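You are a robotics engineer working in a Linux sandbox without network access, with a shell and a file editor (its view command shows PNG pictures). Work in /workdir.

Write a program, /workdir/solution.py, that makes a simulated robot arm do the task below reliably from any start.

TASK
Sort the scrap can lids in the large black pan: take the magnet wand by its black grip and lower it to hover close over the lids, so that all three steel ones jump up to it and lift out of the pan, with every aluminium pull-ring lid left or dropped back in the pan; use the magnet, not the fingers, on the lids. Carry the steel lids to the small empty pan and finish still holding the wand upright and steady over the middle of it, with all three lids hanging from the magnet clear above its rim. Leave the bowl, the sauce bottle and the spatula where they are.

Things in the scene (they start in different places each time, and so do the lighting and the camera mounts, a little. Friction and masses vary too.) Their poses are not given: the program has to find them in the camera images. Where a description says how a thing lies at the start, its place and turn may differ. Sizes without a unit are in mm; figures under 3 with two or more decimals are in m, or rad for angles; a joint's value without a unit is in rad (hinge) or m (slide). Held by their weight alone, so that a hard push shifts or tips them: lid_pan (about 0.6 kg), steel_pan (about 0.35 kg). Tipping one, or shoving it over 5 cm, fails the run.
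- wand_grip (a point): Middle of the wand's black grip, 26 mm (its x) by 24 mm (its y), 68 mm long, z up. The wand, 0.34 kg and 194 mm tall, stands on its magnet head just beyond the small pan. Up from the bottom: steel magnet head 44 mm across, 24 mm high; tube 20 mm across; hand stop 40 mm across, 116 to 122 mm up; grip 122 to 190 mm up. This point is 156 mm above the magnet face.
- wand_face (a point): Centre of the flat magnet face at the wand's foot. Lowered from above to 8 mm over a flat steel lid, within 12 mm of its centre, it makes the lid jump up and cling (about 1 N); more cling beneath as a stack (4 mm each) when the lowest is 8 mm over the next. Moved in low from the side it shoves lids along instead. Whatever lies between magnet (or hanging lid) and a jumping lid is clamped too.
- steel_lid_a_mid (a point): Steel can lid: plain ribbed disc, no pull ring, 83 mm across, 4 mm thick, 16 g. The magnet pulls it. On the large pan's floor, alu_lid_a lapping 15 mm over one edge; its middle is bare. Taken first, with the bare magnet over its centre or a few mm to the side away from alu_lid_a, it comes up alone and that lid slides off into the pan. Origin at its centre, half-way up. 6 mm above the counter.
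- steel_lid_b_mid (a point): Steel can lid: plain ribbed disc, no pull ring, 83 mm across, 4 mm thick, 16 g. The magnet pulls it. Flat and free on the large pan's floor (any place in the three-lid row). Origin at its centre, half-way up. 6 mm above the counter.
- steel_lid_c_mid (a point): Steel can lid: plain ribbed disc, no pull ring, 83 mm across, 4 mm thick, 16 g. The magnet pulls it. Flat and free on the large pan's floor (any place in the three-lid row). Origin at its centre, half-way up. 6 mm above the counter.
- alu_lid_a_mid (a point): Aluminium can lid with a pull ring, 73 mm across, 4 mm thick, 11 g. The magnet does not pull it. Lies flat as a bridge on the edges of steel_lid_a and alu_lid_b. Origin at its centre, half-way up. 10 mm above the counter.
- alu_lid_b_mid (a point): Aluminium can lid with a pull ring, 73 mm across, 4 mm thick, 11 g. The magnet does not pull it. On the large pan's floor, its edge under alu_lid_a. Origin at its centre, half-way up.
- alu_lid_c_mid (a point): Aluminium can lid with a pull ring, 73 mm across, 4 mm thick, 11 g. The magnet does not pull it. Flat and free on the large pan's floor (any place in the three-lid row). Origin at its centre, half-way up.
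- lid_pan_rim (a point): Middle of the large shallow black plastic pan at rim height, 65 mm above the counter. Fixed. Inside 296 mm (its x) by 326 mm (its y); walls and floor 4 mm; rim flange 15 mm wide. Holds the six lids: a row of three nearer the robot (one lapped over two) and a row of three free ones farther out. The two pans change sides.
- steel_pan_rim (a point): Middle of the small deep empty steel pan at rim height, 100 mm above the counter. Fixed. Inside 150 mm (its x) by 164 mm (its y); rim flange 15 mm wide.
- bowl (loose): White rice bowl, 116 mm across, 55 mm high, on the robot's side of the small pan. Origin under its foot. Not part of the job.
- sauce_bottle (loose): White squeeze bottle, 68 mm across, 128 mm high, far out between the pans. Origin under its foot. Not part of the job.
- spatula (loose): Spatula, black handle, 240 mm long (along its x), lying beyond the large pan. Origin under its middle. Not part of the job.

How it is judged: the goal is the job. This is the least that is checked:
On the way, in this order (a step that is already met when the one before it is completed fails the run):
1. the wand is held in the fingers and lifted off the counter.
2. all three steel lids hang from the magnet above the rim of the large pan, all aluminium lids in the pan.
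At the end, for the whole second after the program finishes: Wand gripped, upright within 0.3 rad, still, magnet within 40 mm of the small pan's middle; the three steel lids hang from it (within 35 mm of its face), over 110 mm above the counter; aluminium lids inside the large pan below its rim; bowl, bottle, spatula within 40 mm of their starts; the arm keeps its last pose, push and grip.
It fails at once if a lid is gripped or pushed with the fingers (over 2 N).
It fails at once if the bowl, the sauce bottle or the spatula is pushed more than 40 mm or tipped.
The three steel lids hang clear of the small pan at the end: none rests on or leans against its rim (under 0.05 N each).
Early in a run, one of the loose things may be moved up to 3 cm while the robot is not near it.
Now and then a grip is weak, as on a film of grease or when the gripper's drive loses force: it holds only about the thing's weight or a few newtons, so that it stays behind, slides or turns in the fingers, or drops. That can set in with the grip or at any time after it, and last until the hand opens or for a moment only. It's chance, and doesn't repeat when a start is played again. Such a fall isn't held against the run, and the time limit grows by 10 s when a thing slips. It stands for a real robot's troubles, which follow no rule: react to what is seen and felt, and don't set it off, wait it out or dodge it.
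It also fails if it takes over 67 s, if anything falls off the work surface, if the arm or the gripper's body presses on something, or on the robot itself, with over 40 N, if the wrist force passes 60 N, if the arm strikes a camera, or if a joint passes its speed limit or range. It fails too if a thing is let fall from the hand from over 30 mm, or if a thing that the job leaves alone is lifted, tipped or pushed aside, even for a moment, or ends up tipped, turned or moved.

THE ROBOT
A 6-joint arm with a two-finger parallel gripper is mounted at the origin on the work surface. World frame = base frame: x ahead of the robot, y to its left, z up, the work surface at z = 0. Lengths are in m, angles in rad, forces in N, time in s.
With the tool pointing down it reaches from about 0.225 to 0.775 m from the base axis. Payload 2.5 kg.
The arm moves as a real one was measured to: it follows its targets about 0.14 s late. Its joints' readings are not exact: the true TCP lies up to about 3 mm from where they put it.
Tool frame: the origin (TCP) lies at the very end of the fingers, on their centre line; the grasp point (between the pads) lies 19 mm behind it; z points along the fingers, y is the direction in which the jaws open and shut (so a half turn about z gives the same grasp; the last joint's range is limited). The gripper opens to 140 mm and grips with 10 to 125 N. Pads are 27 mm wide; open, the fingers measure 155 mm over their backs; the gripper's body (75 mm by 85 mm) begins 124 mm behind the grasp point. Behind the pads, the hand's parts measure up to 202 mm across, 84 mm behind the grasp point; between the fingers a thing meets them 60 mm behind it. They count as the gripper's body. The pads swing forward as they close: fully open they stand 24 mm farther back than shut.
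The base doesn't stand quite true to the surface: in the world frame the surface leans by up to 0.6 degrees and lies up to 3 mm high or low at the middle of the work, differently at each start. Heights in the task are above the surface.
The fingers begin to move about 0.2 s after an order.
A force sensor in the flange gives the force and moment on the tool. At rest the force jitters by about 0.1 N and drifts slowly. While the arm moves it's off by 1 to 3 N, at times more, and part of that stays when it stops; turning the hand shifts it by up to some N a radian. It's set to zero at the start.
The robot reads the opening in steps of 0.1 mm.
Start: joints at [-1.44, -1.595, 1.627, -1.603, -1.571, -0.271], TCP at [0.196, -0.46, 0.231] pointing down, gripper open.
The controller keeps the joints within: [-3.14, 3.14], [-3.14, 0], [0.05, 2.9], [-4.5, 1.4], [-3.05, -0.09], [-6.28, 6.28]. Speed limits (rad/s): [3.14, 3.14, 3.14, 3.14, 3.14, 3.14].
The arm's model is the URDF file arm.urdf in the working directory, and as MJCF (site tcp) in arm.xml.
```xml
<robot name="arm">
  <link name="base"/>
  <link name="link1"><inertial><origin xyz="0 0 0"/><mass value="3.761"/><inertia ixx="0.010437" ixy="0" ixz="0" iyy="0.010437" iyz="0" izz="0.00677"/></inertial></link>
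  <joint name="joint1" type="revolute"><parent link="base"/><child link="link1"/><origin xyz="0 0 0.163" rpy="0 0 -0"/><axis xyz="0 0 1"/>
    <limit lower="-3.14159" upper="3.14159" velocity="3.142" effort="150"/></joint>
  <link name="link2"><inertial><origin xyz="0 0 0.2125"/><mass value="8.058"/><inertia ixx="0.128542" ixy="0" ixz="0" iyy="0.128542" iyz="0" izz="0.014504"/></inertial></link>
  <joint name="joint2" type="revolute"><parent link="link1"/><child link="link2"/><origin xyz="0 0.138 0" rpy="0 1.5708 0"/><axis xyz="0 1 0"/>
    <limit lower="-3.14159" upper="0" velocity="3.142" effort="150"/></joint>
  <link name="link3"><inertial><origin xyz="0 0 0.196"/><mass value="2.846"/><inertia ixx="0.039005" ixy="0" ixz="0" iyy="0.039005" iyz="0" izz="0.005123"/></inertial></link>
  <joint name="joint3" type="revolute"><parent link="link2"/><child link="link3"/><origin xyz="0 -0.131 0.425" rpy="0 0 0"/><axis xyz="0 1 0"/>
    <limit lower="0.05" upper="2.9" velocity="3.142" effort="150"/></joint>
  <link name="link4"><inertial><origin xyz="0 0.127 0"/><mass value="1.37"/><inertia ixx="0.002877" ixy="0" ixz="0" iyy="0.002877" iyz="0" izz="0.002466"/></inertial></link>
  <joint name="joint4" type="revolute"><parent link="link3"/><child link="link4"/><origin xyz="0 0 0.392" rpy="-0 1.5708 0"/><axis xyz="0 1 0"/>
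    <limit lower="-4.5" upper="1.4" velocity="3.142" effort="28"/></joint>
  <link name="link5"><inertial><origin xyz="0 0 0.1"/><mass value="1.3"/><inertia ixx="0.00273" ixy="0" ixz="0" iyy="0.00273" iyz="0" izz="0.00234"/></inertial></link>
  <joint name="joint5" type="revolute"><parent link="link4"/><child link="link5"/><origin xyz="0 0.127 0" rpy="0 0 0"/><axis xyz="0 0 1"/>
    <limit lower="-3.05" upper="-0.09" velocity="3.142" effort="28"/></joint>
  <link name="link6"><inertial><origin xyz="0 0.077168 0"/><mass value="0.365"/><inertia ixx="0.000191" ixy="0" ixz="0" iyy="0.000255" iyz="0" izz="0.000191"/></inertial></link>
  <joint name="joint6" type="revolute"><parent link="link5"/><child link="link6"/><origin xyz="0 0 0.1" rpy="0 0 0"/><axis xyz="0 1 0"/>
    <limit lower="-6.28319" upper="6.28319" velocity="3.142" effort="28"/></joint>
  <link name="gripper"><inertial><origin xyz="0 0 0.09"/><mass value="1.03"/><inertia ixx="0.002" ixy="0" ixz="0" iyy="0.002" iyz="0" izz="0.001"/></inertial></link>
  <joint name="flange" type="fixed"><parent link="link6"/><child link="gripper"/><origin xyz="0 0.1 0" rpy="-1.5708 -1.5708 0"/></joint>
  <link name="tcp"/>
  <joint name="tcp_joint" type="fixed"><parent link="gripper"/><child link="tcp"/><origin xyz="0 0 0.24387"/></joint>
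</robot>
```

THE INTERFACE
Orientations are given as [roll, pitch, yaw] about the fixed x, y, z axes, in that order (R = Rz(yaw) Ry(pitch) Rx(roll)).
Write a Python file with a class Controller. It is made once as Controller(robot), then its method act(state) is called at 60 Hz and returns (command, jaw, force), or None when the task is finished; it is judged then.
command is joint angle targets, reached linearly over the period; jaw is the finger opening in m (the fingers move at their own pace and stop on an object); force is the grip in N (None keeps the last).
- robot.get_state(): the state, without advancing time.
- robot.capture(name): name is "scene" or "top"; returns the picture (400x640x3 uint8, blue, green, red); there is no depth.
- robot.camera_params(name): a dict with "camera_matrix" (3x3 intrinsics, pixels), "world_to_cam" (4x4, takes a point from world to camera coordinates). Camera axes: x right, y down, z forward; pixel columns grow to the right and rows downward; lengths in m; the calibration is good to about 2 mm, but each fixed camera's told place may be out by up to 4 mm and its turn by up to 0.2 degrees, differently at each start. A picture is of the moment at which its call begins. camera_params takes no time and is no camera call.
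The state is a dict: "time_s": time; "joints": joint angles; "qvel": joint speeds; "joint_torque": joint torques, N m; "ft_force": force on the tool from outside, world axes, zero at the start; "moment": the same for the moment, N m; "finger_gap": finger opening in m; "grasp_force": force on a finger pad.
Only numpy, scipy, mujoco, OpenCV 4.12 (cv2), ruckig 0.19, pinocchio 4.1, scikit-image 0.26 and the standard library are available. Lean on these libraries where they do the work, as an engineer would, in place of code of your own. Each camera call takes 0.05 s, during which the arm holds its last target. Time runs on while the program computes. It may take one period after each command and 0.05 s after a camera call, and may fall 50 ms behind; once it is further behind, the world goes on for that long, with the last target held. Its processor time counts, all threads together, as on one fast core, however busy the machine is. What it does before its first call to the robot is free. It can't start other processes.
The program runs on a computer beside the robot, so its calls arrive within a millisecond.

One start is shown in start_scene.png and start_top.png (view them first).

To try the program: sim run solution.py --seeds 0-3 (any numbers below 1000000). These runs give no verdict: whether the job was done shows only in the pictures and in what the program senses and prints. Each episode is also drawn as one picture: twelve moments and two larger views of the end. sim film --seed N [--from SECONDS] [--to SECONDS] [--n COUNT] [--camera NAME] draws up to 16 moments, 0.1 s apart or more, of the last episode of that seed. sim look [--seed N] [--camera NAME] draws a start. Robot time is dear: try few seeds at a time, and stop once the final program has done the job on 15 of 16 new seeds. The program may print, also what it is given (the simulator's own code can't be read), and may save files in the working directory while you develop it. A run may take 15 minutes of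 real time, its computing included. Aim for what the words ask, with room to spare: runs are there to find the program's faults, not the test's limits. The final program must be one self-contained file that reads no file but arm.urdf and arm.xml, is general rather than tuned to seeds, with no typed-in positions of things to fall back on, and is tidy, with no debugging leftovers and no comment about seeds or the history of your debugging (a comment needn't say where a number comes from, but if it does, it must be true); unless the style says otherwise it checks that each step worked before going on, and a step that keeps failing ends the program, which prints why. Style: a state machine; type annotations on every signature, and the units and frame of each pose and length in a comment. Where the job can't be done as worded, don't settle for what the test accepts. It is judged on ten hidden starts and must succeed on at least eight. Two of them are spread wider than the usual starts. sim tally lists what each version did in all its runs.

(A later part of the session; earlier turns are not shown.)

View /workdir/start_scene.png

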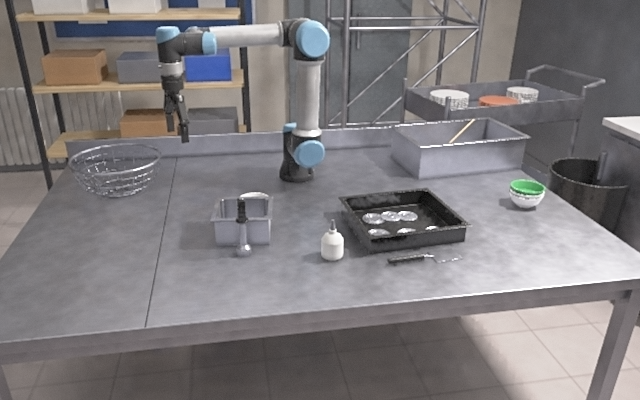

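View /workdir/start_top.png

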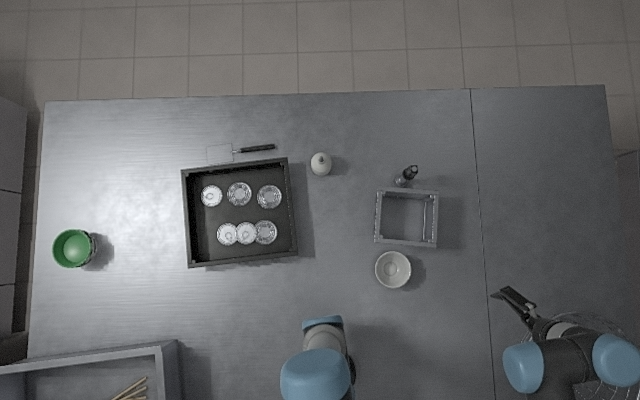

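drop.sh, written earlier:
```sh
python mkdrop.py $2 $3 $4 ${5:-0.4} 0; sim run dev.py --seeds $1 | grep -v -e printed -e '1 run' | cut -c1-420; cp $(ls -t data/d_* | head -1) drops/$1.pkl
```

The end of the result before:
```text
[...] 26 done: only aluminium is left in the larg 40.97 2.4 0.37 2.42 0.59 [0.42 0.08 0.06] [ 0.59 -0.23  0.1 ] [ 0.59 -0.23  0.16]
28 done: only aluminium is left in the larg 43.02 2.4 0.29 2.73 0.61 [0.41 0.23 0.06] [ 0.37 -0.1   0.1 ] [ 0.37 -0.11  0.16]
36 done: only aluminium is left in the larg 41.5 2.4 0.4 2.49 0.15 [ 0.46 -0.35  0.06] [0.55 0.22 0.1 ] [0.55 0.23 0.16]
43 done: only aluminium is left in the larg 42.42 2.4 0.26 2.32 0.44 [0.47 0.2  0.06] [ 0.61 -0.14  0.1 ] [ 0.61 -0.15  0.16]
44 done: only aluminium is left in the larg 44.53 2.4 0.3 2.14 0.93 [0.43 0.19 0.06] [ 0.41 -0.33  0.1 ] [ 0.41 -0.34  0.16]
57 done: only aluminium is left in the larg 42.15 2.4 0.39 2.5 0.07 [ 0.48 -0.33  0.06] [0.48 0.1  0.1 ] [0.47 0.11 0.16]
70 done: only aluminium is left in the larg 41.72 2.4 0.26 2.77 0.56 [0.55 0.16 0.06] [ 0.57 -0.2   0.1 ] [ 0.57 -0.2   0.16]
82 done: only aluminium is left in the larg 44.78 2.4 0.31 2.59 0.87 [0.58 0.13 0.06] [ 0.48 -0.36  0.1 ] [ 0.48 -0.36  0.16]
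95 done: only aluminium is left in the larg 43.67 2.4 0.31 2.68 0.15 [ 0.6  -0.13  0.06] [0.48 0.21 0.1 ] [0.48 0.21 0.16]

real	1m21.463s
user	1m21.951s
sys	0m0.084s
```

```bash
cd /workdir && wc -l solution.py && sed -n 1,420p solution.py
```

```bash
cd /workdir && sed -n 420,900p solution.py
```

```bash
cd /workdir && cat drop.sh mkdrop.py devtail.py; sim tally
```

```text
1078 solution.py
"""Sort the steel can lids out of the large pan with the magnet wand.

A state machine: survey the counter, grasp the wand, hover over each steel lid (the lapped one
first), check the pan with the top camera, and hold the lids over the small pan. A grip that
weakens, slides or drops the wand leads to setting it down, finding it again and a new grasp.

Units are m, rad, N and s. Points and poses are in the world (base) frame unless a comment says
otherwise. A hand pose is [x, y, z, yaw, pitch] of the TCP; at pitch 0 the fingers point down.
"""
from __future__ import annotations

from collections import Counter, deque
from collections.abc import Callable, Generator, Sequence
from dataclasses import dataclass
from enum import Enum, auto
from itertools import chain
from typing import Any, Protocol

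import cv2
import mujoco
import numpy as np
import ruckig
from scipy import ndimage
from scipy.spatial.transform import Rotation

cv2.setNumThreads(1)

Array = np.ndarray
UP = np.array([0.0, 0.0, 1.0])  # world z
FLAT = np.array([1.0, 1.0, 0.0])  # multiplies a world point down onto z = 0

# Things: lengths in m, heights above the counter, half sizes along a pan's own x and y.
LARGE_INSIDE = np.array([0.148, 0.163])
SMALL_INSIDE = np.array([0.075, 0.082])
LARGE_RIM_Z, SMALL_RIM_Z = 0.065, 0.100
FLANGE = 0.015
PAN_FLOOR = 0.004
STEEL_RADIUS, ALU_RADIUS = 0.0415, 0.0365
LID_THICKNESS = 0.004
LID_TOP = PAN_FLOOR + LID_THICKNESS
LIDS_OF_A_KIND = 3
WAND_HEIGHT = 0.194
HEAD_RADIUS = 0.022
GRIP_WIDTHS = (0.017, 0.037)  # finger gap on the grip: pressed hard on its sides, or on its corners

# Where things are looked for: middle (world x, y) and half size of the arm's work area, m.
WORK_MIDDLE = np.array([0.5, 0.0])
WORK_HALF = np.array([0.25, 0.5])

# Handling: lengths in m. The heights are those of the magnet face above the counter.
HOLD = 0.134  # TCP above the magnet face in a grasp
PAD_DEPTH = 0.019  # from the grasp point to the TCP
HAND_CLEAR_Z = 0.245  # TCP height that clears a standing wand
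JAW_OPEN = 0.066
HOVER_GAP = 0.005  # lowest hanging surface above the lid to be taken
LAP_OFFSET = 0.004  # aim beside a lapped lid's centre, away from the lid on top of it
IN_PAN_Z = 0.080  # high enough not to drag steel lids along
OVER_LARGE_Z = 0.105  # hanging lids clear the large pan
OVER_SMALL_Z = 0.130  # hanging lids clear the small pan
CARRY_Z = 0.155  # hanging lids clear the bottle
MAX_SLIDE = 0.009  # in the fingers
GRIP_FORCE, FULL_FORCE = 40.0, 125.0  # N
TOUCH_FORCE = 2.5  # N, rise that ends a slow descent
BUMP_FORCE = 12.0  # N, rise that ends a fast descent

# Motion: period in s; speeds as (m/s, m/s^2) per world axis.
PERIOD = 1.0 / 60.0
FREE, CARRY, GENTLE = (0.5, 1.2), (0.3, 0.7), (0.15, 0.7)
PROBE, LOWER, CREEP = (0.06, 0.7), (0.04, 0.5), (0.02, 0.3)
JOINT_STEP = 2.4 * PERIOD  # rad per period
SETTLE = 0.25  # s, for the arm to catch up with its target

STANDING_FIT, FALLEN_FIT = 0.30, 0.10  # least fit at which the wand counts as found
MAX_TRIES = 6


class Failure(Exception):
    """The job cannot go on."""


class GripFault(Exception):
    """The wand is no longer held as it was grasped."""


class Robot(Protocol):
    def get_state(self) -> dict[str, Any]: ...
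    def capture(self, name: str) -> Array: ...
    def camera_params(self, name: str) -> dict[str, Any]: ...


# ---------------------------------------------------------------------------------- geometry

def rotation(yaw: float, pitch: float = 0.0) -> Array:
    """Rz(yaw) Ry(pitch), angles in rad."""
    return Rotation.from_euler("ZY", [yaw, pitch]).as_matrix()


def unit(vector: Array) -> Array:
    return vector / np.linalg.norm(vector)


def apart(a: Array, b: Array) -> float:
    """Horizontal distance (m) between two world points."""
    return float(np.linalg.norm(a[:2] - b[:2]))


def bearing(vector: Array) -> float:
    """Direction (rad) of a world vector about world z."""
    return float(np.arctan2(vector[1], vector[0]))


def drawn_in(point: Array, radius: float) -> Array:
    """The place on the counter under a world point, brought within `radius` of the base (m)."""
    return point * FLAT * min(1.0, radius / np.linalg.norm(point[:2]))


def grid(half: float, step: float, first: Sequence[float] = (1, 0, 0),
         second: Sequence[float] = (0, 1, 0)) -> Array:
    """World offsets (m), shape (n * n, 3), of a square grid spanned by two directions."""
    ticks = np.arange(-half, half + step / 2, step)
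    return (ticks[:, None, None] * first + ticks[None, :, None] * second).reshape(-1, 3)


@dataclass
class Pan:
    centre: Array  # middle of the rim, world, m
    yaw: float  # about world z, rad
    inside: Array  # half size along its own x and y, m

    def margin(self, point: Array) -> float:
        """How far (m) a world point lies inside the walls; negative outside them."""
        local = (point - self.centre) @ rotation(self.yaw)
        return float(np.min(self.inside - np.abs(local[:2])))

    def floor_points(self) -> Array:
        """World points (m) spread over the floor."""
        local = grid(1.0, 0.5) * np.append(self.inside - 0.01, 0.0)
        return self.centre * FLAT + local @ rotation(self.yaw).T


@dataclass
class Lid:
    centre: Array  # middle of its top, world, m
    radius: float  # m

    @property
    def steel(self) -> bool:
        return self.radius == STEEL_RADIUS


@dataclass
class Wand:
    face: Array  # centre of the magnet face, world, m
    axes: Array  # columns: the wand's x, y and z (face to grip) in the world frame

    def moved(self, offset: Array) -> Wand:
        """The same wand shifted by a world offset (m)."""
        return Wand(self.face + offset, self.axes)

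    @property
    def tilt(self) -> float:
        """Angle (rad) from upright."""
        return float(np.arccos(np.clip(self.axes[2, 2], -1.0, 1.0)))

    def point(self, height: float) -> Array:
        """World point (m) on the wand's axis, `height` m from the face."""
        return self.face + height * self.axes[:, 2]


# ------------------------------------------------------------------------------------ vision

class View:
    """The mean of some pictures from one camera, as log brightness, with its calibration."""

    def __init__(self, pictures: Sequence[Array], params: dict[str, Any]) -> None:
        world_to_cam = np.asarray(params["world_to_cam"], float)
        self.matrix = np.asarray(params["camera_matrix"], float) @ world_to_cam[:3]
        self.eye = np.linalg.inv(world_to_cam)[:3, 3]  # world, m
        grey = [cv2.cvtColor(picture, cv2.COLOR_BGR2GRAY) for picture in pictures]
        self.shade = np.log(np.mean(grey, axis=0, dtype=np.float32) + 15.0)
        self.change: Array | None = None  # 0 to 1 per pixel, once compared with an earlier view

    def compare(self, earlier: View, black_points: Array) -> None:
        """Mark the pixels that differ from an earlier view by the same camera.

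        Shadows on black plastic are wiped out: nothing stays darker than the world points (m)
        in `black_points` typically are.
        """
        difference = self.shade - earlier.shade
        difference = cv2.GaussianBlur(difference - np.median(difference), (0, 0), 0.7)
        self.change = cv2.GaussianBlur(1.0 - np.exp(-(difference / 0.1) ** 2), (0, 0), 0.7)
        self.shade = np.maximum(self.shade, np.float32(np.median(self.sample(black_points))))

    def sample(self, points: Array) -> Array:
        """Log brightness at world points (m)."""
        pixels = self.project(points)
        return ndimage.map_coordinates(self.shade, [pixels[..., 1], pixels[..., 0]], order=1)

    def displace(self, offset: Array) -> None:
        """Correct the calibration: a world point shows where it plus `offset` (m) should."""
        self.matrix[:, 3] += self.matrix[:, :3] @ offset

    def project(self, points: Array) -> Array:
        """Pixels (column, row) of world points (m)."""
        homogeneous = points @ self.matrix[:, :3].T + self.matrix[:, 3]
        return homogeneous[..., :2] / homogeneous[..., 2:]

    def patch(self, centre: Array, yaw: float, half: Array, step: float) -> Array:
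        """A level patch as seen from straight above, with rows along its x.

        It lies at `centre` (world, m), turned by `yaw` (rad); `half` is its half size and
        `step` its cell size (m).
        """
        cells = np.round(half / step).astype(int)
        axes = rotation(yaw)[:, :2] * step
        cell_to_world = np.vstack([np.column_stack([axes[:, ::-1], centre - axes @ cells]),
                                   [0.0, 0.0, 1.0]])
        return cv2.warpPerspective(
            self.shade, self.matrix @ cell_to_world, (2 * cells[1] + 1, 2 * cells[0] + 1),
            flags=cv2.INTER_LINEAR | cv2.WARP_INVERSE_MAP, borderMode=cv2.BORDER_REPLICATE)

    def side(self, point: Array) -> Array:
        """Level world direction square to the line of sight to a world point (m)."""
        return unit(np.cross(UP, self.eye - point))


def slopes(patch: Array) -> Array:
    """Brightness slopes of a patch along its x and y."""
    return np.array([cv2.Sobel(patch, cv2.CV_32F, k, 1 - k, scale=0.25) for k in (0, 1)])


def saturate(contrast: Array, scale: float) -> Array:
    """Squash contrasts into (-1, 1), so that a glint counts for little more than a plain edge."""
    return contrast / (np.abs(contrast) + scale)


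def match_rim(top: View, pan: Pan, black: bool, half: Array) -> tuple[Array, Array]:
    """Shift a rim by up to `half` (world x, y; m): the likely centres (world, m) and their fits.

    A black pan is darker than the counter around its flange; a steel one is darker within
    its flange. The flange's other edge may go either way.
    """
    step = 0.003  # m
    outside = pan.inside + FLANGE
    dark_edge, any_edge = (outside, pan.inside) if black else (pan.inside, outside)
    axes = rotation(pan.yaw)[:, :2]
    slope = slopes(top.patch(pan.centre, pan.yaw, np.abs(axes[:2]) @ half + outside, step))
    score = np.zeros_like(slope[0])
    for k in (0, 1):
        edge = saturate(np.abs(slope[k]) - np.abs(slope[1 - k]), 0.06)
        signed = np.maximum(edge, 0.0) * np.sign(slope[k])
        for size, strength, sign in ((dark_edge, signed / 6, -1), (any_edge, edge / 12, 1)):
            n = np.round(size / step).astype(int)
            line = cv2.blur(strength, (2 * n[1] + 1, 1) if k == 0 else (1, 2 * n[0] + 1))
            score += np.roll(line, -n[k], k) + sign * np.roll(line, n[k], k)
    cells = np.argwhere(score > 0.28)
    offsets = (cells - (np.array(score.shape) - 1) / 2) * step @ axes.T
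    within = np.all(np.abs(offsets[:, :2]) < half, axis=1)
    return pan.centre + offsets[within], score[tuple(cells[within].T)]


def find_pan(top: View, rim_z: float, inside: Array, black: bool,
             other: Pan | None = None) -> Pan | None:
    """Find a rim `rim_z` m high around an opening of half size `inside` (m), clear of `other`."""
    best = Pan(np.append(WORK_MIDDLE, rim_z), 0.0, inside)
    for half, yaw_step in ((WORK_HALF, 2.5), (np.full(2, 0.04), 1.0)):  # m, degrees
        found = []
        for yaw in np.radians(np.arange(-90.0, 90.0, yaw_step)):
            centres, fits = match_rim(top, Pan(best.centre, yaw, inside), black, half)
            found += [(fit, Pan(centre, yaw, inside)) for centre, fit in zip(centres, fits)]
        found.sort(key=lambda entry: -entry[0])
        best = next((pan for _, pan in found
                     if other is None or other.margin(pan.centre) < -inside.min()), None)
        if best is None:
            break
    return best


def find_lids(top: View, pan: Pan) -> list[Lid]:
    """Find the lids in a pan as bright discs; their size tells steel from aluminium."""
    step = 0.0015  # m
    middle = pan.centre * FLAT + LID_TOP * UP
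    patch = top.patch(middle, pan.yaw, pan.inside + 0.007, step)
    slope = slopes(patch)
    slope /= np.hypot(*slope) + 0.04
    x, y = np.meshgrid(*[(np.arange(n) - (n - 1) / 2) * step for n in slope.shape[1:]],
                       indexing="ij")  # pan frame, m
    smooth = cv2.blur(patch, (5, 5))
    floor = cv2.morphologyEx(smooth, cv2.MORPH_OPEN, np.ones((65, 65), np.uint8))
    # Shadows make arcs too, but only a lid is brighter than the floor around it.
    weight = cv2.blur(np.minimum((smooth - floor) / 0.55, 1.0), (35, 35))
    weight *= (np.abs(x) < pan.inside[0] - 0.028) & (np.abs(y) < pan.inside[1] - 0.028)
    ray = np.mgrid[-32:33, -32:33] * step
    length = np.hypot(*ray) + 1e-9
    radii = (ALU_RADIUS, STEEL_RADIUS)
    rings = [np.exp(-0.5 * ((length - radius) / 0.001) ** 2) for radius in radii]
    kernels = [-ring / ring.sum() * ray / length for ring in rings]
    lids: list[Lid] = []
    while len(lids) < 2 * LIDS_OF_A_KIND:
        score = weight * np.array([
            sum(cv2.filter2D(slope[k], -1, kernel[k], borderType=cv2.BORDER_CONSTANT)
                for k in (0, 1)) for kernel in kernels])
        for kind, radius in enumerate(radii):
            score[kind] *= sum(lid.radius == radius for lid in lids) < LIDS_OF_A_KIND
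        kind, row, column = np.unravel_index(np.argmax(score), score.shape)
        if score[kind, row, column] < 0.3:
            break
        local = np.array([x[row, column], y[row, column], 0.0])
        lids.append(Lid(middle + rotation(pan.yaw) @ local, radii[kind]))
        slope[:, np.hypot(x - local[0], y - local[1]) < radii[kind] + 0.004] = 0.0
    return lids


def cylinder(radius: float, low: float, high: float) -> Array:
    """Points (wand frame, m) around both ends of a cylinder on the wand's axis."""
    angles = np.linspace(0.0, 2 * np.pi, 16, endpoint=False)
    return np.array([[radius * np.cos(a), radius * np.sin(a), z]
                     for z in (low, high) for a in angles])


# The wand's convex parts from the face up: corner points (wand frame, m) and shade against the
# surroundings (negative darker, positive lighter, 0 either; its size is the edge's weight).
WAND_PARTS = (
    (cylinder(HEAD_RADIUS, 0.0, 0.024), 0),  # magnet head
    (cylinder(0.010, 0.024, 0.116), 0),  # tube
    (cylinder(0.020, 0.116, 0.122), -1),  # hand stop
    (np.array([[x, y, z] for x in (-0.013, 0.013) for y in (-0.012, 0.012)
               for z in (0.122, 0.190)]), -1),  # grip
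    (cylinder(0.0095, 0.190, WAND_HEIGHT), 2),  # cap
)
BELOW_FINGERS = 3  # how many of those parts show while the wand is held


def wand_outline(view: View, wand: Wand, parts: int) -> Array:
    """Visible outline of the wand's lowest `parts`: rows of pixel, outward normal and shade."""
    shapes = []
    for corners, shade in WAND_PARTS:
        pixels = view.project(wand.face + corners @ wand.axes.T)
        hull = cv2.convexHull(pixels.astype(np.float32))[:, 0].astype(float)
        sides = np.roll(hull, -1, axis=0) - hull
        lengths = np.linalg.norm(sides, axis=1) + 1e-9
        shapes.append((hull, sides, lengths, sides[:, ::-1] * [1, -1] / lengths[:, None], shade))
    rows = []
    for i, (hull, sides, lengths, normals, shade) in enumerate(shapes[:parts]):
        ends = np.cumsum(lengths)
        along = np.arange(0.5, ends[-1])
        k = np.searchsorted(ends, along)
        pixels = hull[k] + sides[k] * (1 - (ends[k] - along) / lengths[k])[:, None]
        outside = pixels + 0.7 * normals[k]
        seen = np.ones(len(k), bool)
        for j, (cover, _, _, cover_normals, cover_shade) in enumerate(shapes):
            if j > i or (j < i and cover_shade == shade):
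                seen &= (outside @ cover_normals.T - (cover * cover_normals).sum(1)).max(1) > 0
        rows.append(np.column_stack([pixels, normals[k], np.full(len(k), shade)])[seen])
    return np.vstack(rows).astype(np.float32)


def match_wand(view: View, wand: Wand, offsets: Array, parts: int = len(WAND_PARTS),
               coarse: bool = False) -> Array:
    """How well (up to 1) the wand fits the picture at each world offset (m).

    The fit rewards contrast across the outline, black parts darker than the steel ones and, in
    a view compared with an earlier one, a change that ends at the outline.
    """
    outline = wand_outline(view, wand, parts)[::4 if coarse else 1]
    reach = 1.6 if coarse else 0.9  # pixels
    middle = wand.point(0.14)
    shifts = (view.project(middle + offsets) - view.project(middle)).astype(np.float32)

    def read(image: Array, outward: float) -> Array:
        pixels = outline[:, :2] + outward * outline[:, 2:4]
        return cv2.remap(image, pixels[:, 0] + shifts[:, :1], pixels[:, 1] + shifts[:, 1:],
                         cv2.INTER_LINEAR, borderMode=cv2.BORDER_REPLICATE)

    inner = read(view.shade, -reach)
    contrast = saturate(inner - read(view.shade, reach), 0.2)
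    weight = outline[:, 4]
    black, either = weight < 0, np.float32(0.6) * (weight == 0)
    edges = contrast @ weight + np.maximum(1.3 * contrast, -0.6 * contrast) @ either
    edges /= np.abs(weight).sum() + either.sum()
    steel = either + np.maximum(weight, 0)
    tones = inner @ (steel / steel.sum() - black / np.float32(black.sum()))
    fits = 0.8 * edges + 0.2 * saturate(tones, 0.3)
    if view.change is not None:
        fits *= np.maximum(read(view.change, -1.6) - 0.6 * read(view.change, 3.0), 0).mean(axis=1)
    return fits


def best_offset(view: View, wand: Wand, offsets: Array, parts: int = len(WAND_PARTS)) -> Array:
    """The world offset (m), among `offsets`, at which the wand fits the picture best."""
    return offsets[np.argmax(match_wand(view, wand, offsets, parts))]


def find_standing_wand(top: View, scene: View, around: Array, half: float) -> tuple[Wand, float]:
    """Best upright wand within `half` m of a world point (m) at its face's height, and its fit."""
    cells = grid(0.03, 0.002)
    best, best_fit = Wand(around, np.eye(3)), -np.inf
    for tile in around + grid(half, 0.06):
        wand = Wand(tile, np.eye(3))
        from_side = ndimage.maximum_filter(match_wand(scene, wand, cells).reshape(31, 31), 7)
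        fits = (match_wand(top, wand, cells) + from_side.ravel()) / 2
        if fits.max() > best_fit:
            best, best_fit = wand.moved(cells[np.argmax(fits)]), float(fits.max())
    # The turn, to a quarter turn, and the exact place come from the top view.
    cells = grid(0.003, 0.0005)
    yaws = np.radians(np.arange(0.0, 180.0, 7.5))
    fits = [match_wand(top, Wand(best.face, rotation(yaw)), cells).max() for yaw in yaws]
    best = Wand(best.face, rotation(np.angle(np.dot(fits, np.exp(4j * yaws))) / 4))
    return best.moved(best_offset(top, best, cells)), best_fit


def polish_wand(top: View, scene: View, wand: Wand) -> tuple[Wand, float]:
    """Climb to the best-fitting pose nearby with the magnet head resting low; and its fit."""
    best_fit = -np.inf
    for turn, shift in [(0.12, 0.003)] * 3 + [(0.05, 0.0015)] * 2:  # rad, m
        offsets = np.concatenate([grid(2 * shift, shift) + k * shift * UP for k in range(-3, 4)])
        middle, axes = wand.point(0.1), wand.axes
        for about in ((0, 0, 0), (1, 0, 0), (-1, 0, 0), (0, 1, 0), (0, -1, 0)):
            turned = axes @ Rotation.from_rotvec(turn * np.array(about)).as_matrix()
            trial = Wand(middle - 0.1 * turned[:, 2], turned)
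```

```text
            trial = Wand(middle - 0.1 * turned[:, 2], turned)
            lowest = trial.face[2] - HEAD_RADIUS * np.sin(trial.tilt) + offsets[:, 2]
            fits = 0.6 * match_wand(top, trial, offsets) + 0.4 * match_wand(scene, trial, offsets)
            fits -= 4.0 * np.abs(lowest - np.clip(lowest, 0.0, 0.025))
            fits -= 4.0 * np.maximum(0.008 - trial.point(0.19)[2] - offsets[:, 2], 0.0)
            if fits.max() > best_fit:
                wand, best_fit = trial.moved(offsets[np.argmax(fits)]), float(fits.max())
    return wand, best_fit


def find_fallen_wand(top: View, scene: View, around: Array) -> tuple[Wand, float]:
    """Best wand, standing, leaning or lying, near a world point (m) on the counter; its fit."""
    cells = grid(0.27, 0.006)
    rises = np.arange(-0.005, 0.031, 0.005)  # lids on the magnet prop it up, m
    guesses = []
    for tilt in np.radians([0.0, 12.0, 24.0, 38.0, 54.0, 66.0, 78.0, 90.0, 99.0]):
        for yaw in np.linspace(0.0, 2 * np.pi, 1 + round(56 * np.sin(tilt)), endpoint=False):
            height = max(HEAD_RADIUS * np.sin(tilt) + 0.14 * np.cos(tilt), 0.015) + LID_TOP
            middle, axes = around + height * UP, rotation(yaw, tilt)
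            fits = match_wand(top, Wand(middle - 0.14 * axes[:, 2], axes), cells, coarse=True)
            # Shifted under the camera, a wand looks the same if it turns with the line of sight.
            found = middle + cells[np.argmax(fits)]
            turn = np.cross(unit(top.eye - middle), unit(top.eye - found))
            axes = Rotation.from_rotvec(turn).as_matrix() @ axes
            wand = Wand(found - 0.14 * axes[:, 2], axes)
            nearby = np.concatenate([grid(0.004, 0.004) + rise * unit(top.eye - found)
                                     for rise in rises])
            from_side = match_wand(scene, wand, nearby, coarse=True)
            guesses.append((0.6 * fits.max() + 0.4 * from_side.max(),
                            wand.moved(nearby[np.argmax(from_side)])))
    guesses.sort(key=lambda guess: -guess[0])
    return max((polish_wand(top, scene, wand) for _, wand in guesses[:10]),
               key=lambda found: found[1])


def measure_slide(scene: View, held: Wand) -> float:
    """How far (m) below its place in `held` the black hand stop gives way to the steel tube."""
    step = 0.001  # m
    drops = np.arange(-0.04, 0.095, step)
    front = held.point(0.116) + 0.02 * unit((scene.eye - held.face) * FLAT)  # stop's lower rim
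    axis = front - drops[:, None] * UP
    across = np.arange(-0.005, 0.0051, 0.0025)[:, None, None] * scene.side(held.face)
    shade = scene.sample(axis + across).mean(axis=0)
    rise = sum(ndimage.gaussian_filter1d(shade, width / step, order=1) * width / step
               for width in (0.004, 0.012))
    possible = (drops > -0.015) & (drops < 0.065)
    return float(drops[possible][np.argmax(rise[possible])])


# --------------------------------------------------------------------------------------- arm

class Arm:
    """Kinematics, and a jerk-limited hand trajectory turned into joint targets."""

    def __init__(self) -> None:
        self.model = mujoco.MjModel.from_xml_path("arm.xml")
        self.data = mujoco.MjData(self.model)
        self.joints = np.zeros(6)  # last target, rad
        self.planner = ruckig.Ruckig(5, PERIOD)
        self.plan = ruckig.InputParameter(5)
        self.plan.synchronization = ruckig.Synchronization.Phase
        self.sample = ruckig.OutputParameter(5)

    @property
    def pose(self) -> Array:
        """Last commanded hand pose."""
        return np.array(self.plan.current_position)

    def forward(self, joints: Array) -> tuple[Array, Array]:
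        """TCP position (world, m) and tool axes at the given joint angles (rad)."""
        self.data.qpos[:] = joints
        mujoco.mj_kinematics(self.model, self.data)
        tcp = self.data.site("tcp")
        return tcp.xpos.copy(), tcp.xmat.reshape(3, 3).copy()

    def inverse(self, pose: Array) -> Array | None:
        """Joint angles (rad) near the last target that give a hand pose; None if out of reach."""
        goal = rotation(pose[3], pose[4]) * [1.0, -1.0, -1.0]
        joints, jacobian = self.joints.copy(), np.zeros((6, 6))
        joints[0] += bearing(pose) - bearing(self.pose)
        for _ in range(30):
            position, axes = self.forward(joints)
            error = np.append(pose[:3] - position, Rotation.from_matrix(goal @ axes.T).as_rotvec())
            if np.abs(error).max() < 1e-5:
                return joints
            mujoco.mj_comPos(self.model, self.data)
            mujoco.mj_jacSite(self.model, self.data, jacobian[:3], jacobian[3:], 0)
            step = jacobian.T @ np.linalg.solve(jacobian @ jacobian.T + 1e-5 * np.eye(6), error)
            joints = np.clip(joints + step / max(1.0, np.abs(step).max() / 0.4),
                             self.model.jnt_range[:, 0] + 0.05, self.model.jnt_range[:, 1] - 0.05)
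        return None

    def start(self, joints: Array) -> None:
        """Begin at rest at the given joint angles (rad), with the fingers pointing down."""
        position, axes = self.forward(joints)
        self.joints = np.array(joints)
        self.plan.current_position = [*position, bearing(axes[:, 0]), 0.0]

    def aim(self, pose: Array, speed: tuple[float, float]) -> None:
        """Head for a hand pose at a speed (m/s, m/s^2); turns are limited in proportion."""
        scale = np.array([1.0, 1.0, 1.0, 3.0, 3.0])  # rad per m for the two angles
        self.plan.target_position = list(pose)
        self.plan.max_velocity = list(speed[0] * scale)
        self.plan.max_acceleration = list(speed[1] * scale)
        self.plan.max_jerk = list(8.0 * scale)

    def advance(self) -> bool:
        """Move the joint target on by one period; True once the aim is reached."""
        result = self.planner.update(self.plan, self.sample)
        self.sample.pass_to_input(self.plan)
        joints = self.inverse(self.pose)
        if joints is None:
            raise Failure("the hand's path leaves the arm's reach")
        step = joints - self.joints
        excess = np.abs(step).max() / JOINT_STEP
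        self.joints = self.joints + step / max(1.0, excess)
        return result == ruckig.Result.Finished and excess <= 1.0

    def stopping_point(self, acceleration: float) -> Array:
        """Where (world, m) the TCP comes to rest if it brakes now at `acceleration` m/s^2."""
        velocity = np.array(self.plan.current_velocity[:3])
        return self.pose[:3] + velocity * (np.abs(velocity).max() / (2 * acceleration) + 0.05)

    def halt(self, height: float) -> None:
        """End a descent at once, with the TCP at `height` (world z, m)."""
        pose = self.pose
        pose[2] = height
        self.plan.current_position = list(pose)
        self.plan.current_velocity = self.plan.current_acceleration = [0.0] * 5
        self.aim(pose, CREEP)

    def hides(self, joints: Array, eye: Array, points: Array) -> bool:
        """Whether arm or held wand hides any world point (m) from a camera at `eye` (m)."""
        tcp, _ = self.forward(joints)
        shoulder = self.data.body("link2")
        links = [shoulder.xpos, shoulder.xpos + 0.425 * shoulder.xmat.reshape(3, 3)[:, 2]]
        links += [self.data.body(f"link{k}").xpos for k in (3, 4, 5, 6)] + [tcp, tcp - HOLD * UP]
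        balls = np.linspace(links[:-1], links[1:], 10) - eye
        radii = np.array([0.075, 0.075, 0.06, 0.075, 0.07, 0.06, 0.05])  # m, along the links
        rays = (points - eye) / np.linalg.norm(points - eye, axis=1, keepdims=True)
        miss = (balls ** 2).sum(-1, keepdims=True) - (balls @ rays.T) ** 2
        return bool(np.any(miss < radii[:, None] ** 2))


# ----------------------------------------------------------------------------- state machine

class State(Enum):
    SURVEY = auto()
    GRASP = auto()
    PICK = auto()
    INSPECT = auto()
    DELIVER = auto()
    SET_DOWN = auto()
    FIND_WAND = auto()
    SEARCH = auto()
    STAND_UP = auto()
    DONE = auto()


class Grip(Enum):
    NONE = auto()
    FIRM = auto()  # any weakening is a fault
    DOUBTFUL = auto()  # only losing the wand is a fault


Motion = Generator[None, None, None]  # yields once per control period
Step = Generator[None, None, State]  # the same, and returns the next state


class Controller:
    """The state machine. Things are placed in the world as the top camera sees it."""

    def __init__(self, robot: Robot) -> None:
        self.robot = robot
        self.arm = Arm()
        self.sensed: dict[str, Any] = {}
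        self.lift_force: deque[float] = deque(maxlen=5)  # latest readings along world z, N
        self.pad_force: deque[float] = deque(maxlen=5)  # latest readings, N
        self.jaw = JAW_OPEN  # m
        self.force = GRIP_FORCE  # N
        self.grip = Grip.NONE
        self.tries: Counter[str] = Counter()

        self.start_pose: Array  # hand pose from which both cameras see the whole counter
        self.first_views: tuple[View, View]  # top and scene
        self.large: Pan
        self.small: Pan
        self.wand: Wand  # as last seen standing or lying
        self.last_held = np.zeros(3)  # on the counter under where the wand last was, world, m
        self.lids: list[Lid] = []  # lids lying in the large pan
        self.lids_current = True  # no lid has been disturbed since they were last seen
        self.free_spots: list[Array] = []  # where the wand can be stood, world, m

        self.gap = HOVER_GAP  # m
        self.scene_offset = np.zeros(3)  # scene camera's world minus top camera's, m
        self.held_offset = np.zeros(3)  # held wand in the scene view minus by kinematics, m
        self.face_to_tcp = HOLD * UP  # TCP minus held magnet face, world, m
        self.machine = self.run()

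    def act(self, state: dict[str, Any]) -> tuple[Array, float, float] | None:
        self.sensed = state
        self.lift_force.append(state["ft_force"][2])
        self.pad_force.append(state["grasp_force"])
        try:
            next(self.machine)
        except StopIteration:
            return None
        return self.arm.joints, self.jaw, self.force

    def run(self) -> Motion:
        steps: dict[State, Callable[[], Step]] = {
            State.SURVEY: self.survey, State.GRASP: self.grasp, State.PICK: self.pick,
            State.INSPECT: self.inspect, State.DELIVER: self.deliver,
            State.SET_DOWN: self.set_down, State.FIND_WAND: self.find_wand,
            State.SEARCH: self.search, State.STAND_UP: self.stand_up}
        self.arm.start(self.sensed["joints"])
        self.start_pose = self.arm.pose
        state = State.SURVEY
        try:
            while state is not State.DONE:
                try:
                    state = yield from steps[state]()
                except GripFault as fault:
                    self.retry("holding the wand", str(fault))
                    state = State.SET_DOWN
            self.report("done: only aluminium is left in the large pan; holding over the small one")
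        except Failure as failure:
            self.report(f"stopped in {state.name}: {failure}")

    def report(self, text: str) -> None:
        print(f"{self.robot.get_state()['time_s']:5.1f} s  {text}")

    def retry(self, step: str, reason: str) -> None:
        """Count a failed try at a step, and give up when there have been too many."""
        self.tries[step] += 1
        if self.tries[step] >= MAX_TRIES:
            raise Failure(f"{step} failed {MAX_TRIES} times, last because {reason}")
        self.report(f"{step}: {reason}")

    # What is known and sensed.

    @property
    def face(self) -> Array:
        """Commanded place of the held magnet's face, world, m."""
        return self.arm.pose[:3] - self.face_to_tcp

    @property
    def steel(self) -> list[Lid]:
        return [lid for lid in self.lids if lid.steel]

    @property
    def stack(self) -> float:
        """Thickness (m) of the lids on the magnet."""
        return (LIDS_OF_A_KIND - len(self.steel)) * LID_THICKNESS

    def lid_on_top(self, lid: Lid) -> Lid | None:
        """The aluminium lid that laps a steel one, if any."""
        return next((other for other in self.lids if not other.steel and
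                     apart(other.centre, lid.centre) < STEEL_RADIUS + ALU_RADIUS - 0.004), None)

    def floor_under(self, point: Array) -> float:
        """Height (m) of the pan floor or the counter under a world point (m)."""
        return PAN_FLOOR * (max(self.large.margin(point), self.small.margin(point)) > 0)

    def rim_near(self, point: Array, distance: float) -> float:
        """Height (m) of a rim within `distance` m of a world point (m) seen from above, or 0."""
        return max(pan.centre[2] * (-FLANGE - distance < pan.margin(point) < distance)
                   for pan in (self.large, self.small))

    def resting_place(self, face: Array, grip: Array) -> Array:
        """Where the grip of a toppled wand rests: on a floor or a rim (world points, m).

        The top camera fixes its line of sight well, but the cameras may misjudge its height.
        """
        sight = self.eye("top") - grip
        for height in np.arange(self.floor_under(grip) + HEAD_RADIUS, HOLD, 0.002):
            resting = grip + sight * (height - grip[2]) / sight[2]
            shaft = face + np.linspace(0.25, 1.2, 30)[:, None] * (resting - face)
            if all(point[2] > self.rim_near(point, 0.0) + 0.012 for point in shaft):
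                return resting
        return grip

    def beside_large(self, point: Array) -> bool:
        """Whether a world point (m) is by the large pan, away from bottle, bowl and spatula."""
        return bool(-0.15 < self.large.margin(point) < -0.06
                    and point[0] < self.large.centre[0] + 0.1
                    and apart(point, self.small.centre) > apart(self.large.centre, self.small.centre))

    def eye(self, camera: str) -> Array:
        """A camera's place, world, m."""
        return np.linalg.inv(self.robot.camera_params(camera)["world_to_cam"])[:3, 3]

    def look(self, camera: str) -> View:
        view = View([self.robot.capture(camera) for _ in range(2)],
                    self.robot.camera_params(camera))
        if camera == "scene":
            view.displace(self.scene_offset)
        return view

    def see_pans(self, top: View) -> bool:
        large = find_pan(top, LARGE_RIM_Z, LARGE_INSIDE, black=True)
        small = large and find_pan(top, SMALL_RIM_Z, SMALL_INSIDE, black=False, other=large)
        if large and small:
            self.large, self.small = large, small
        return small is not None

    def held_wand(self) -> Wand:
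        """The wand as the measured joint angles place it in the hand."""
        tcp, axes = self.arm.forward(self.sensed["joints"])
        return Wand(tcp + HOLD * axes[:, 2], axes * [1.0, -1.0, -1.0])

    def feel_grip(self) -> None:
        if self.grip is Grip.NONE:
            return
        if self.sensed["finger_gap"] < GRIP_WIDTHS[0]:
            raise GripFault("it has left the fingers")
        self.last_held = self.arm.forward(self.sensed["joints"])[0] * FLAT
        if self.grip is Grip.FIRM and np.median(self.pad_force) < 0.8 * GRIP_FORCE:
            raise GripFault("the grip has gone weak")

    def see_grip(self) -> None:
        slide = measure_slide(self.look("scene"), self.held_wand().moved(self.held_offset))
        if slide > MAX_SLIDE:
            self.face_to_tcp = self.face_to_tcp + slide * UP
            raise GripFault(f"it has slid {slide * 1000:.0f} mm in the fingers")

    def clear_place(self, points: Array, places: Sequence[Array], height: float) -> Array | None:
        """First of `places` over which the arm hides none of `points` from the top camera.

        All are in the world frame (m); `height` is that of the TCP.
        """
        eye = self.eye("top")
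        for place in places:
            if 0.3 < np.linalg.norm(place[:2]) < 0.74:
                joints = self.arm.inverse(np.array([*place[:2], height, self.arm.pose[3], 0.0]))
                if joints is not None and not self.arm.hides(joints, eye, points):
                    return place * FLAT
        return None

    # Motions.

    def wait(self, seconds: float) -> Motion:
        for _ in range(round(seconds / PERIOD)):
            self.arm.advance()
            yield
            self.feel_grip()

    def move(self, tcp: Array, speed: tuple[float, float], blend: float = 0.0,
             angles: Sequence[float] | None = None) -> Motion:
        """Move the TCP to a world point (m), turning to `angles` (yaw, pitch; rad) if given.

        It returns `blend` m short of the point, so that the next move rounds the corner.
        """
        self.arm.aim(np.append(tcp, self.arm.pose[3:] if angles is None else angles), speed)
        arrived = False
        while not arrived:
            arrived = self.arm.advance() or np.linalg.norm(self.arm.pose[:3] - tcp) < blend
            yield
            self.feel_grip()

    def travel(self, tcp: Array, angles: Sequence[float], blend: float = 0.0) -> Motion:
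        """Like `move`, for a long way: it swings out around the robot's base where need be."""
        start = self.arm.pose[:3]
        if np.linalg.norm(np.linspace(start, tcp)[5:-5, :2], axis=1).min() < 0.28:
            detour = rotation((bearing(start) + bearing(tcp)) / 2) @ [0.42, 0.0, HAND_CLEAR_Z]
            yield from self.move(detour, FREE, 0.1, (angles[0], 0.0))
        yield from self.move(tcp, FREE, blend, angles)

    def descend(self, height: float, speed: tuple[float, float],
                limit: float) -> Generator[None, None, bool]:
        """Lower the TCP to `height` (world z, m); True if stopped by `limit` N more from below."""
        before = np.median(self.lift_force)
        goal = self.arm.pose[:3] * FLAT + height * UP
        for _ in chain(self.move(goal, speed), self.wait(SETTLE)):
            yield
            if np.median(self.lift_force) - before > limit:
                self.arm.halt(self.arm.forward(self.sensed["joints"])[0][2] + 0.001)
                yield from self.wait(SETTLE)
                return True
        return False

    def carry(self, place: Array) -> Motion:
        """Take the magnet to above a world point (m), no higher than what is in the way needs."""
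        start = self.face
        inside = [self.large.margin(point) > STEEL_RADIUS for point in (start, place)]
        if all(inside):
            height = IN_PAN_Z
        elif all(within or self.beside_large(point) for within, point in zip(inside, (start, place))):
            height = OVER_LARGE_Z
        else:
            height = CARRY_Z
        if start[2] < height - 0.005:
            rise = start * FLAT + min(height, OVER_SMALL_Z) * UP
            yield from self.move(rise + self.face_to_tcp, GENTLE, blend=0.008)
            if height > OVER_SMALL_Z:
                rise = drawn_in(start, 0.74) + height * UP
                yield from self.move(rise + self.face_to_tcp, CARRY, blend=0.012)
        yield from self.move(place * FLAT + height * UP + self.face_to_tcp, CARRY, blend=0.01)
        if inside[1]:
            height = IN_PAN_Z
        yield from self.move(place * FLAT + height * UP + self.face_to_tcp, CARRY)
        yield from self.wait(SETTLE)

    def shut(self, force: float) -> Motion:
        """Close the jaws with `force` N, slowly enough not to knock the wand over."""
        self.force = force
        for jaw in np.linspace(self.jaw, GRIP_WIDTHS[0], 32):
            self.jaw = jaw
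            yield
        self.jaw = 0.0
        yield from self.wait(0.55)

    def let_go(self) -> Motion:
        """Open the jaws and lift the hand clear of a standing wand."""
        self.grip, self.jaw = Grip.NONE, JAW_OPEN
        yield from self.wait(0.45)
        tcp = self.arm.pose[:3]
        yield from self.move(tcp * FLAT + max(tcp[2], HAND_CLEAR_Z) * UP, FREE, blend=0.01)

    def move_over_wand(self) -> Motion:
        """Put the open hand over the standing wand, its pads parallel to the grip's sides.

        Of the quarter turns it takes the one in which the scene camera sees between the jaws.
        """
        sight = self.eye("scene") - self.wand.face
        yaw = bearing(self.wand.axes[:, 0])
        yaw += np.pi / 2 * round((bearing(sight) - yaw) / (np.pi / 2))
        self.wand = Wand(self.wand.face, rotation(yaw))
        yield from self.travel(self.wand.point(WAND_HEIGHT + 0.03), (yaw, 0.0))

    # States of the job.

    def survey(self) -> Step:
        """Find both pans, the lids and the wand, and go to the wand."""
        yield
        self.first_views = top, scene = self.look("top"), self.look("scene")
        if not self.see_pans(top):
            self.retry("surveying", "a pan was not found")
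            return State.SURVEY
        self.lids = find_lids(top, self.large)
        if len(self.lids) < 2 * LIDS_OF_A_KIND:
            self.retry("surveying", f"only {len(self.lids)} lids were found")
            return State.SURVEY
        self.wand, fit = find_standing_wand(top, scene, self.small.centre * FLAT, 0.18)
        if fit < STANDING_FIT:
            self.retry("surveying", "the wand was not found")
            return State.SURVEY
        across = grid(0.02, 0.0005, scene.side(self.wand.face), UP)
        self.scene_offset = best_offset(scene, self.wand, across)
        self.last_held = self.wand.face
        self.free_spots = [self.small.centre]

        yield from self.move_over_wand()
        yield from self.wait(SETTLE)
        if np.linalg.norm(best_offset(self.look("scene"), self.wand, 2 * across)) > 0.004:
            self.report("the wand has been moved")
            return State.FIND_WAND
        return State.GRASP

    def grasp(self) -> Step:
        """Take the standing wand from above and try its weight."""
        yield from self.move_over_wand()
        wand = self.wand
        self.last_held = wand.face * FLAT
        self.free_spots.append(wand.face)
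        if (yield from self.descend(wand.point(HOLD)[2], PROBE, BUMP_FORCE)):
            self.retry("grasping", "the fingers met something")
            return State.SEARCH

        # Shutting centres the wand between the pads, which reveals the top camera's error.
        across = wand.axes[:, 1]
        before = best_offset(self.look("scene"), wand, grid(0.006, 0.0005, across, UP),
                             BELOW_FINGERS)
        yield from self.shut(GRIP_FORCE)
        if not GRIP_WIDTHS[0] < self.sensed["finger_gap"] < GRIP_WIDTHS[1]:
            self.retry("grasping", f"the jaws shut to {self.sensed['finger_gap'] * 1000:.0f} mm")
            return State.FIND_WAND
        scene = self.look("scene")
        shifts = before + np.arange(-0.012, 0.012, 0.00025)[:, None] * across
        seen = wand.moved(best_offset(scene, wand, shifts, BELOW_FINGERS))
        self.face_to_tcp = self.arm.pose[:3] - (seen.face - before)
```

```text
python mkdrop.py $2 $3 $4 ${5:-0.4} 0; sim run dev.py --seeds $1 | grep -v -e printed -e '1 run' | cut -c1-420; cp $(ls -t data/d_* | head -1) drops/$1.pkl
import sys
state,idx,dt,dur,stop=sys.argv[1:6]
open('dev.py','w').write(open('solution.py').read()+open('devtail.py').read()+f'''
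    def inject(s,out):
        T=s.t_state.get('{state}',[]); t=s.sensed['time_s']
        if len(T)>{idx} and 0<t-T[{idx}]-{dt}<{dur}:
            if not hasattr(s,'said'): s.said=1; print('INJECT',round(t,2),s.face.round(3))
            return out[0],.030,out[2]
        return out
'''+('''
    def find_wand(s):
        r=yield from super().find_wand()
        return State.DONE if hasattr(s,'said') else r
''' if stop=='1' else ''))

import pickle as _pk, os as _os
_Base=Controller
_ms=measure_slide; _SL=[]
def measure_slide(a,b):
    r=_ms(a,b); _SL.append(round(r*1e3)); return r
class Controller(_Base):
    def __init__(s,r):
        super().__init__(r); s.log=[]; s.pics=[]; s.tag=''; s.t_state={}
        for n in [k for k in ('survey','grasp','pick','inspect','deliver','set_down','find_wand','search','stand_up') if hasattr(s,k)]:
            def w(f=getattr(s,n),n=n):
                s.tag=n; n=='stand_up' and _pk.dump((s.log,s.pics),open('data/d_last.pkl','wb')); s.t_state.setdefault(n,[]).append(s.sensed['time_s']); return (yield from f())
            setattr(s,n,w)
    def look(s,c):
        v=super().look(c); s.pics.append((s.tag,s.sensed['time_s'],c,v.shade.copy(),v.matrix.copy(),v.eye,s.sensed['joints'])); return v
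    def inject(s,out): return out
    def act(s,st):
        out=super().act(st)
        s.log.append((s.tag,st,s.arm.forward(st['joints'])[0],s.arm.pose))
        if out is None:
            np.set_printoptions(precision=1,suppress=True)
            name='d_%03d_%03d'%(s.large.centre[0]*1e3,abs(s.large.centre[1])*1e3)
            print(name,' '.join(f'{k}@{t:.1f}' for t,k in sorted((t,k) for k,v in s.t_state.items() for t in v))); print('slips',_SL,'f2t',s.face_to_tcp*1e3,'gap',s.gap,'scene',s.scene_offset*1e3)
            _pk.dump((s.log,s.pics),open(f'data/{name}.pkl','wb')); return None
        return s.inject(out)
versions 1-9: 27 runs
version 10, dev.py: 1 runs, on seeds 25; peak wrist force 8 N, highest fall 13 mm, largest shift of a thing to be left alone 0 mm
version 11, dev.py: 1 runs, on seeds 29; peak wrist force 4 N, highest fall 108 mm, largest shift of a thing to be left alone 0 mm
version 12, dev.py: 1 runs, on seeds 36; peak wrist force 4 N, highest fall 53 mm, largest shift of a thing to be left alone 0 mm
version 13, dev.py: 1 runs, on seeds 1; peak wrist force 5 N, highest fall 106 mm, largest shift of a thing to be left alone 0 mm
version 14, dev.py: 1 runs, on seeds 36; peak wrist force 4 N, highest fall 39 mm, largest shift of a thing to be left alone 0 mm
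version 15, dev.py: 1 runs, on seeds 5; peak wrist force 61 N, highest fall 106 mm, largest shift of a thing to be left alone 0 mm
version 16, dev.py: 1 runs, on seeds 36; peak wrist force 5 N, highest fall 40 mm, largest shift of a thing to be left alone 0 mm
version 17, dev.py: 1 runs, on seeds 5; peak wrist force 63 N, highest fall 119 mm, largest shift of a thing to be left alone 0 mm
version 18, dev.py: 1 runs, on seeds 5; peak wrist force 7 N, highest fall 136 mm, largest shift of a thing to be left alone 0 mm
version 19, dev.py: 1 runs, on seeds 11; peak wrist force 5 N, highest fall 20 mm, largest shift of a thing to be left alone 0 mm
version 20, dev.py: 1 runs, on seeds 1; peak wrist force 25 N, highest fall 62 mm, largest shift of a thing to be left alone 0 mm
version 21, dev.py: 1 runs, on seeds 4; peak wrist force 5 N, highest fall 8 mm, largest shift of a thing to be left alone 0 mm
The program as it stands hasn't run.
```

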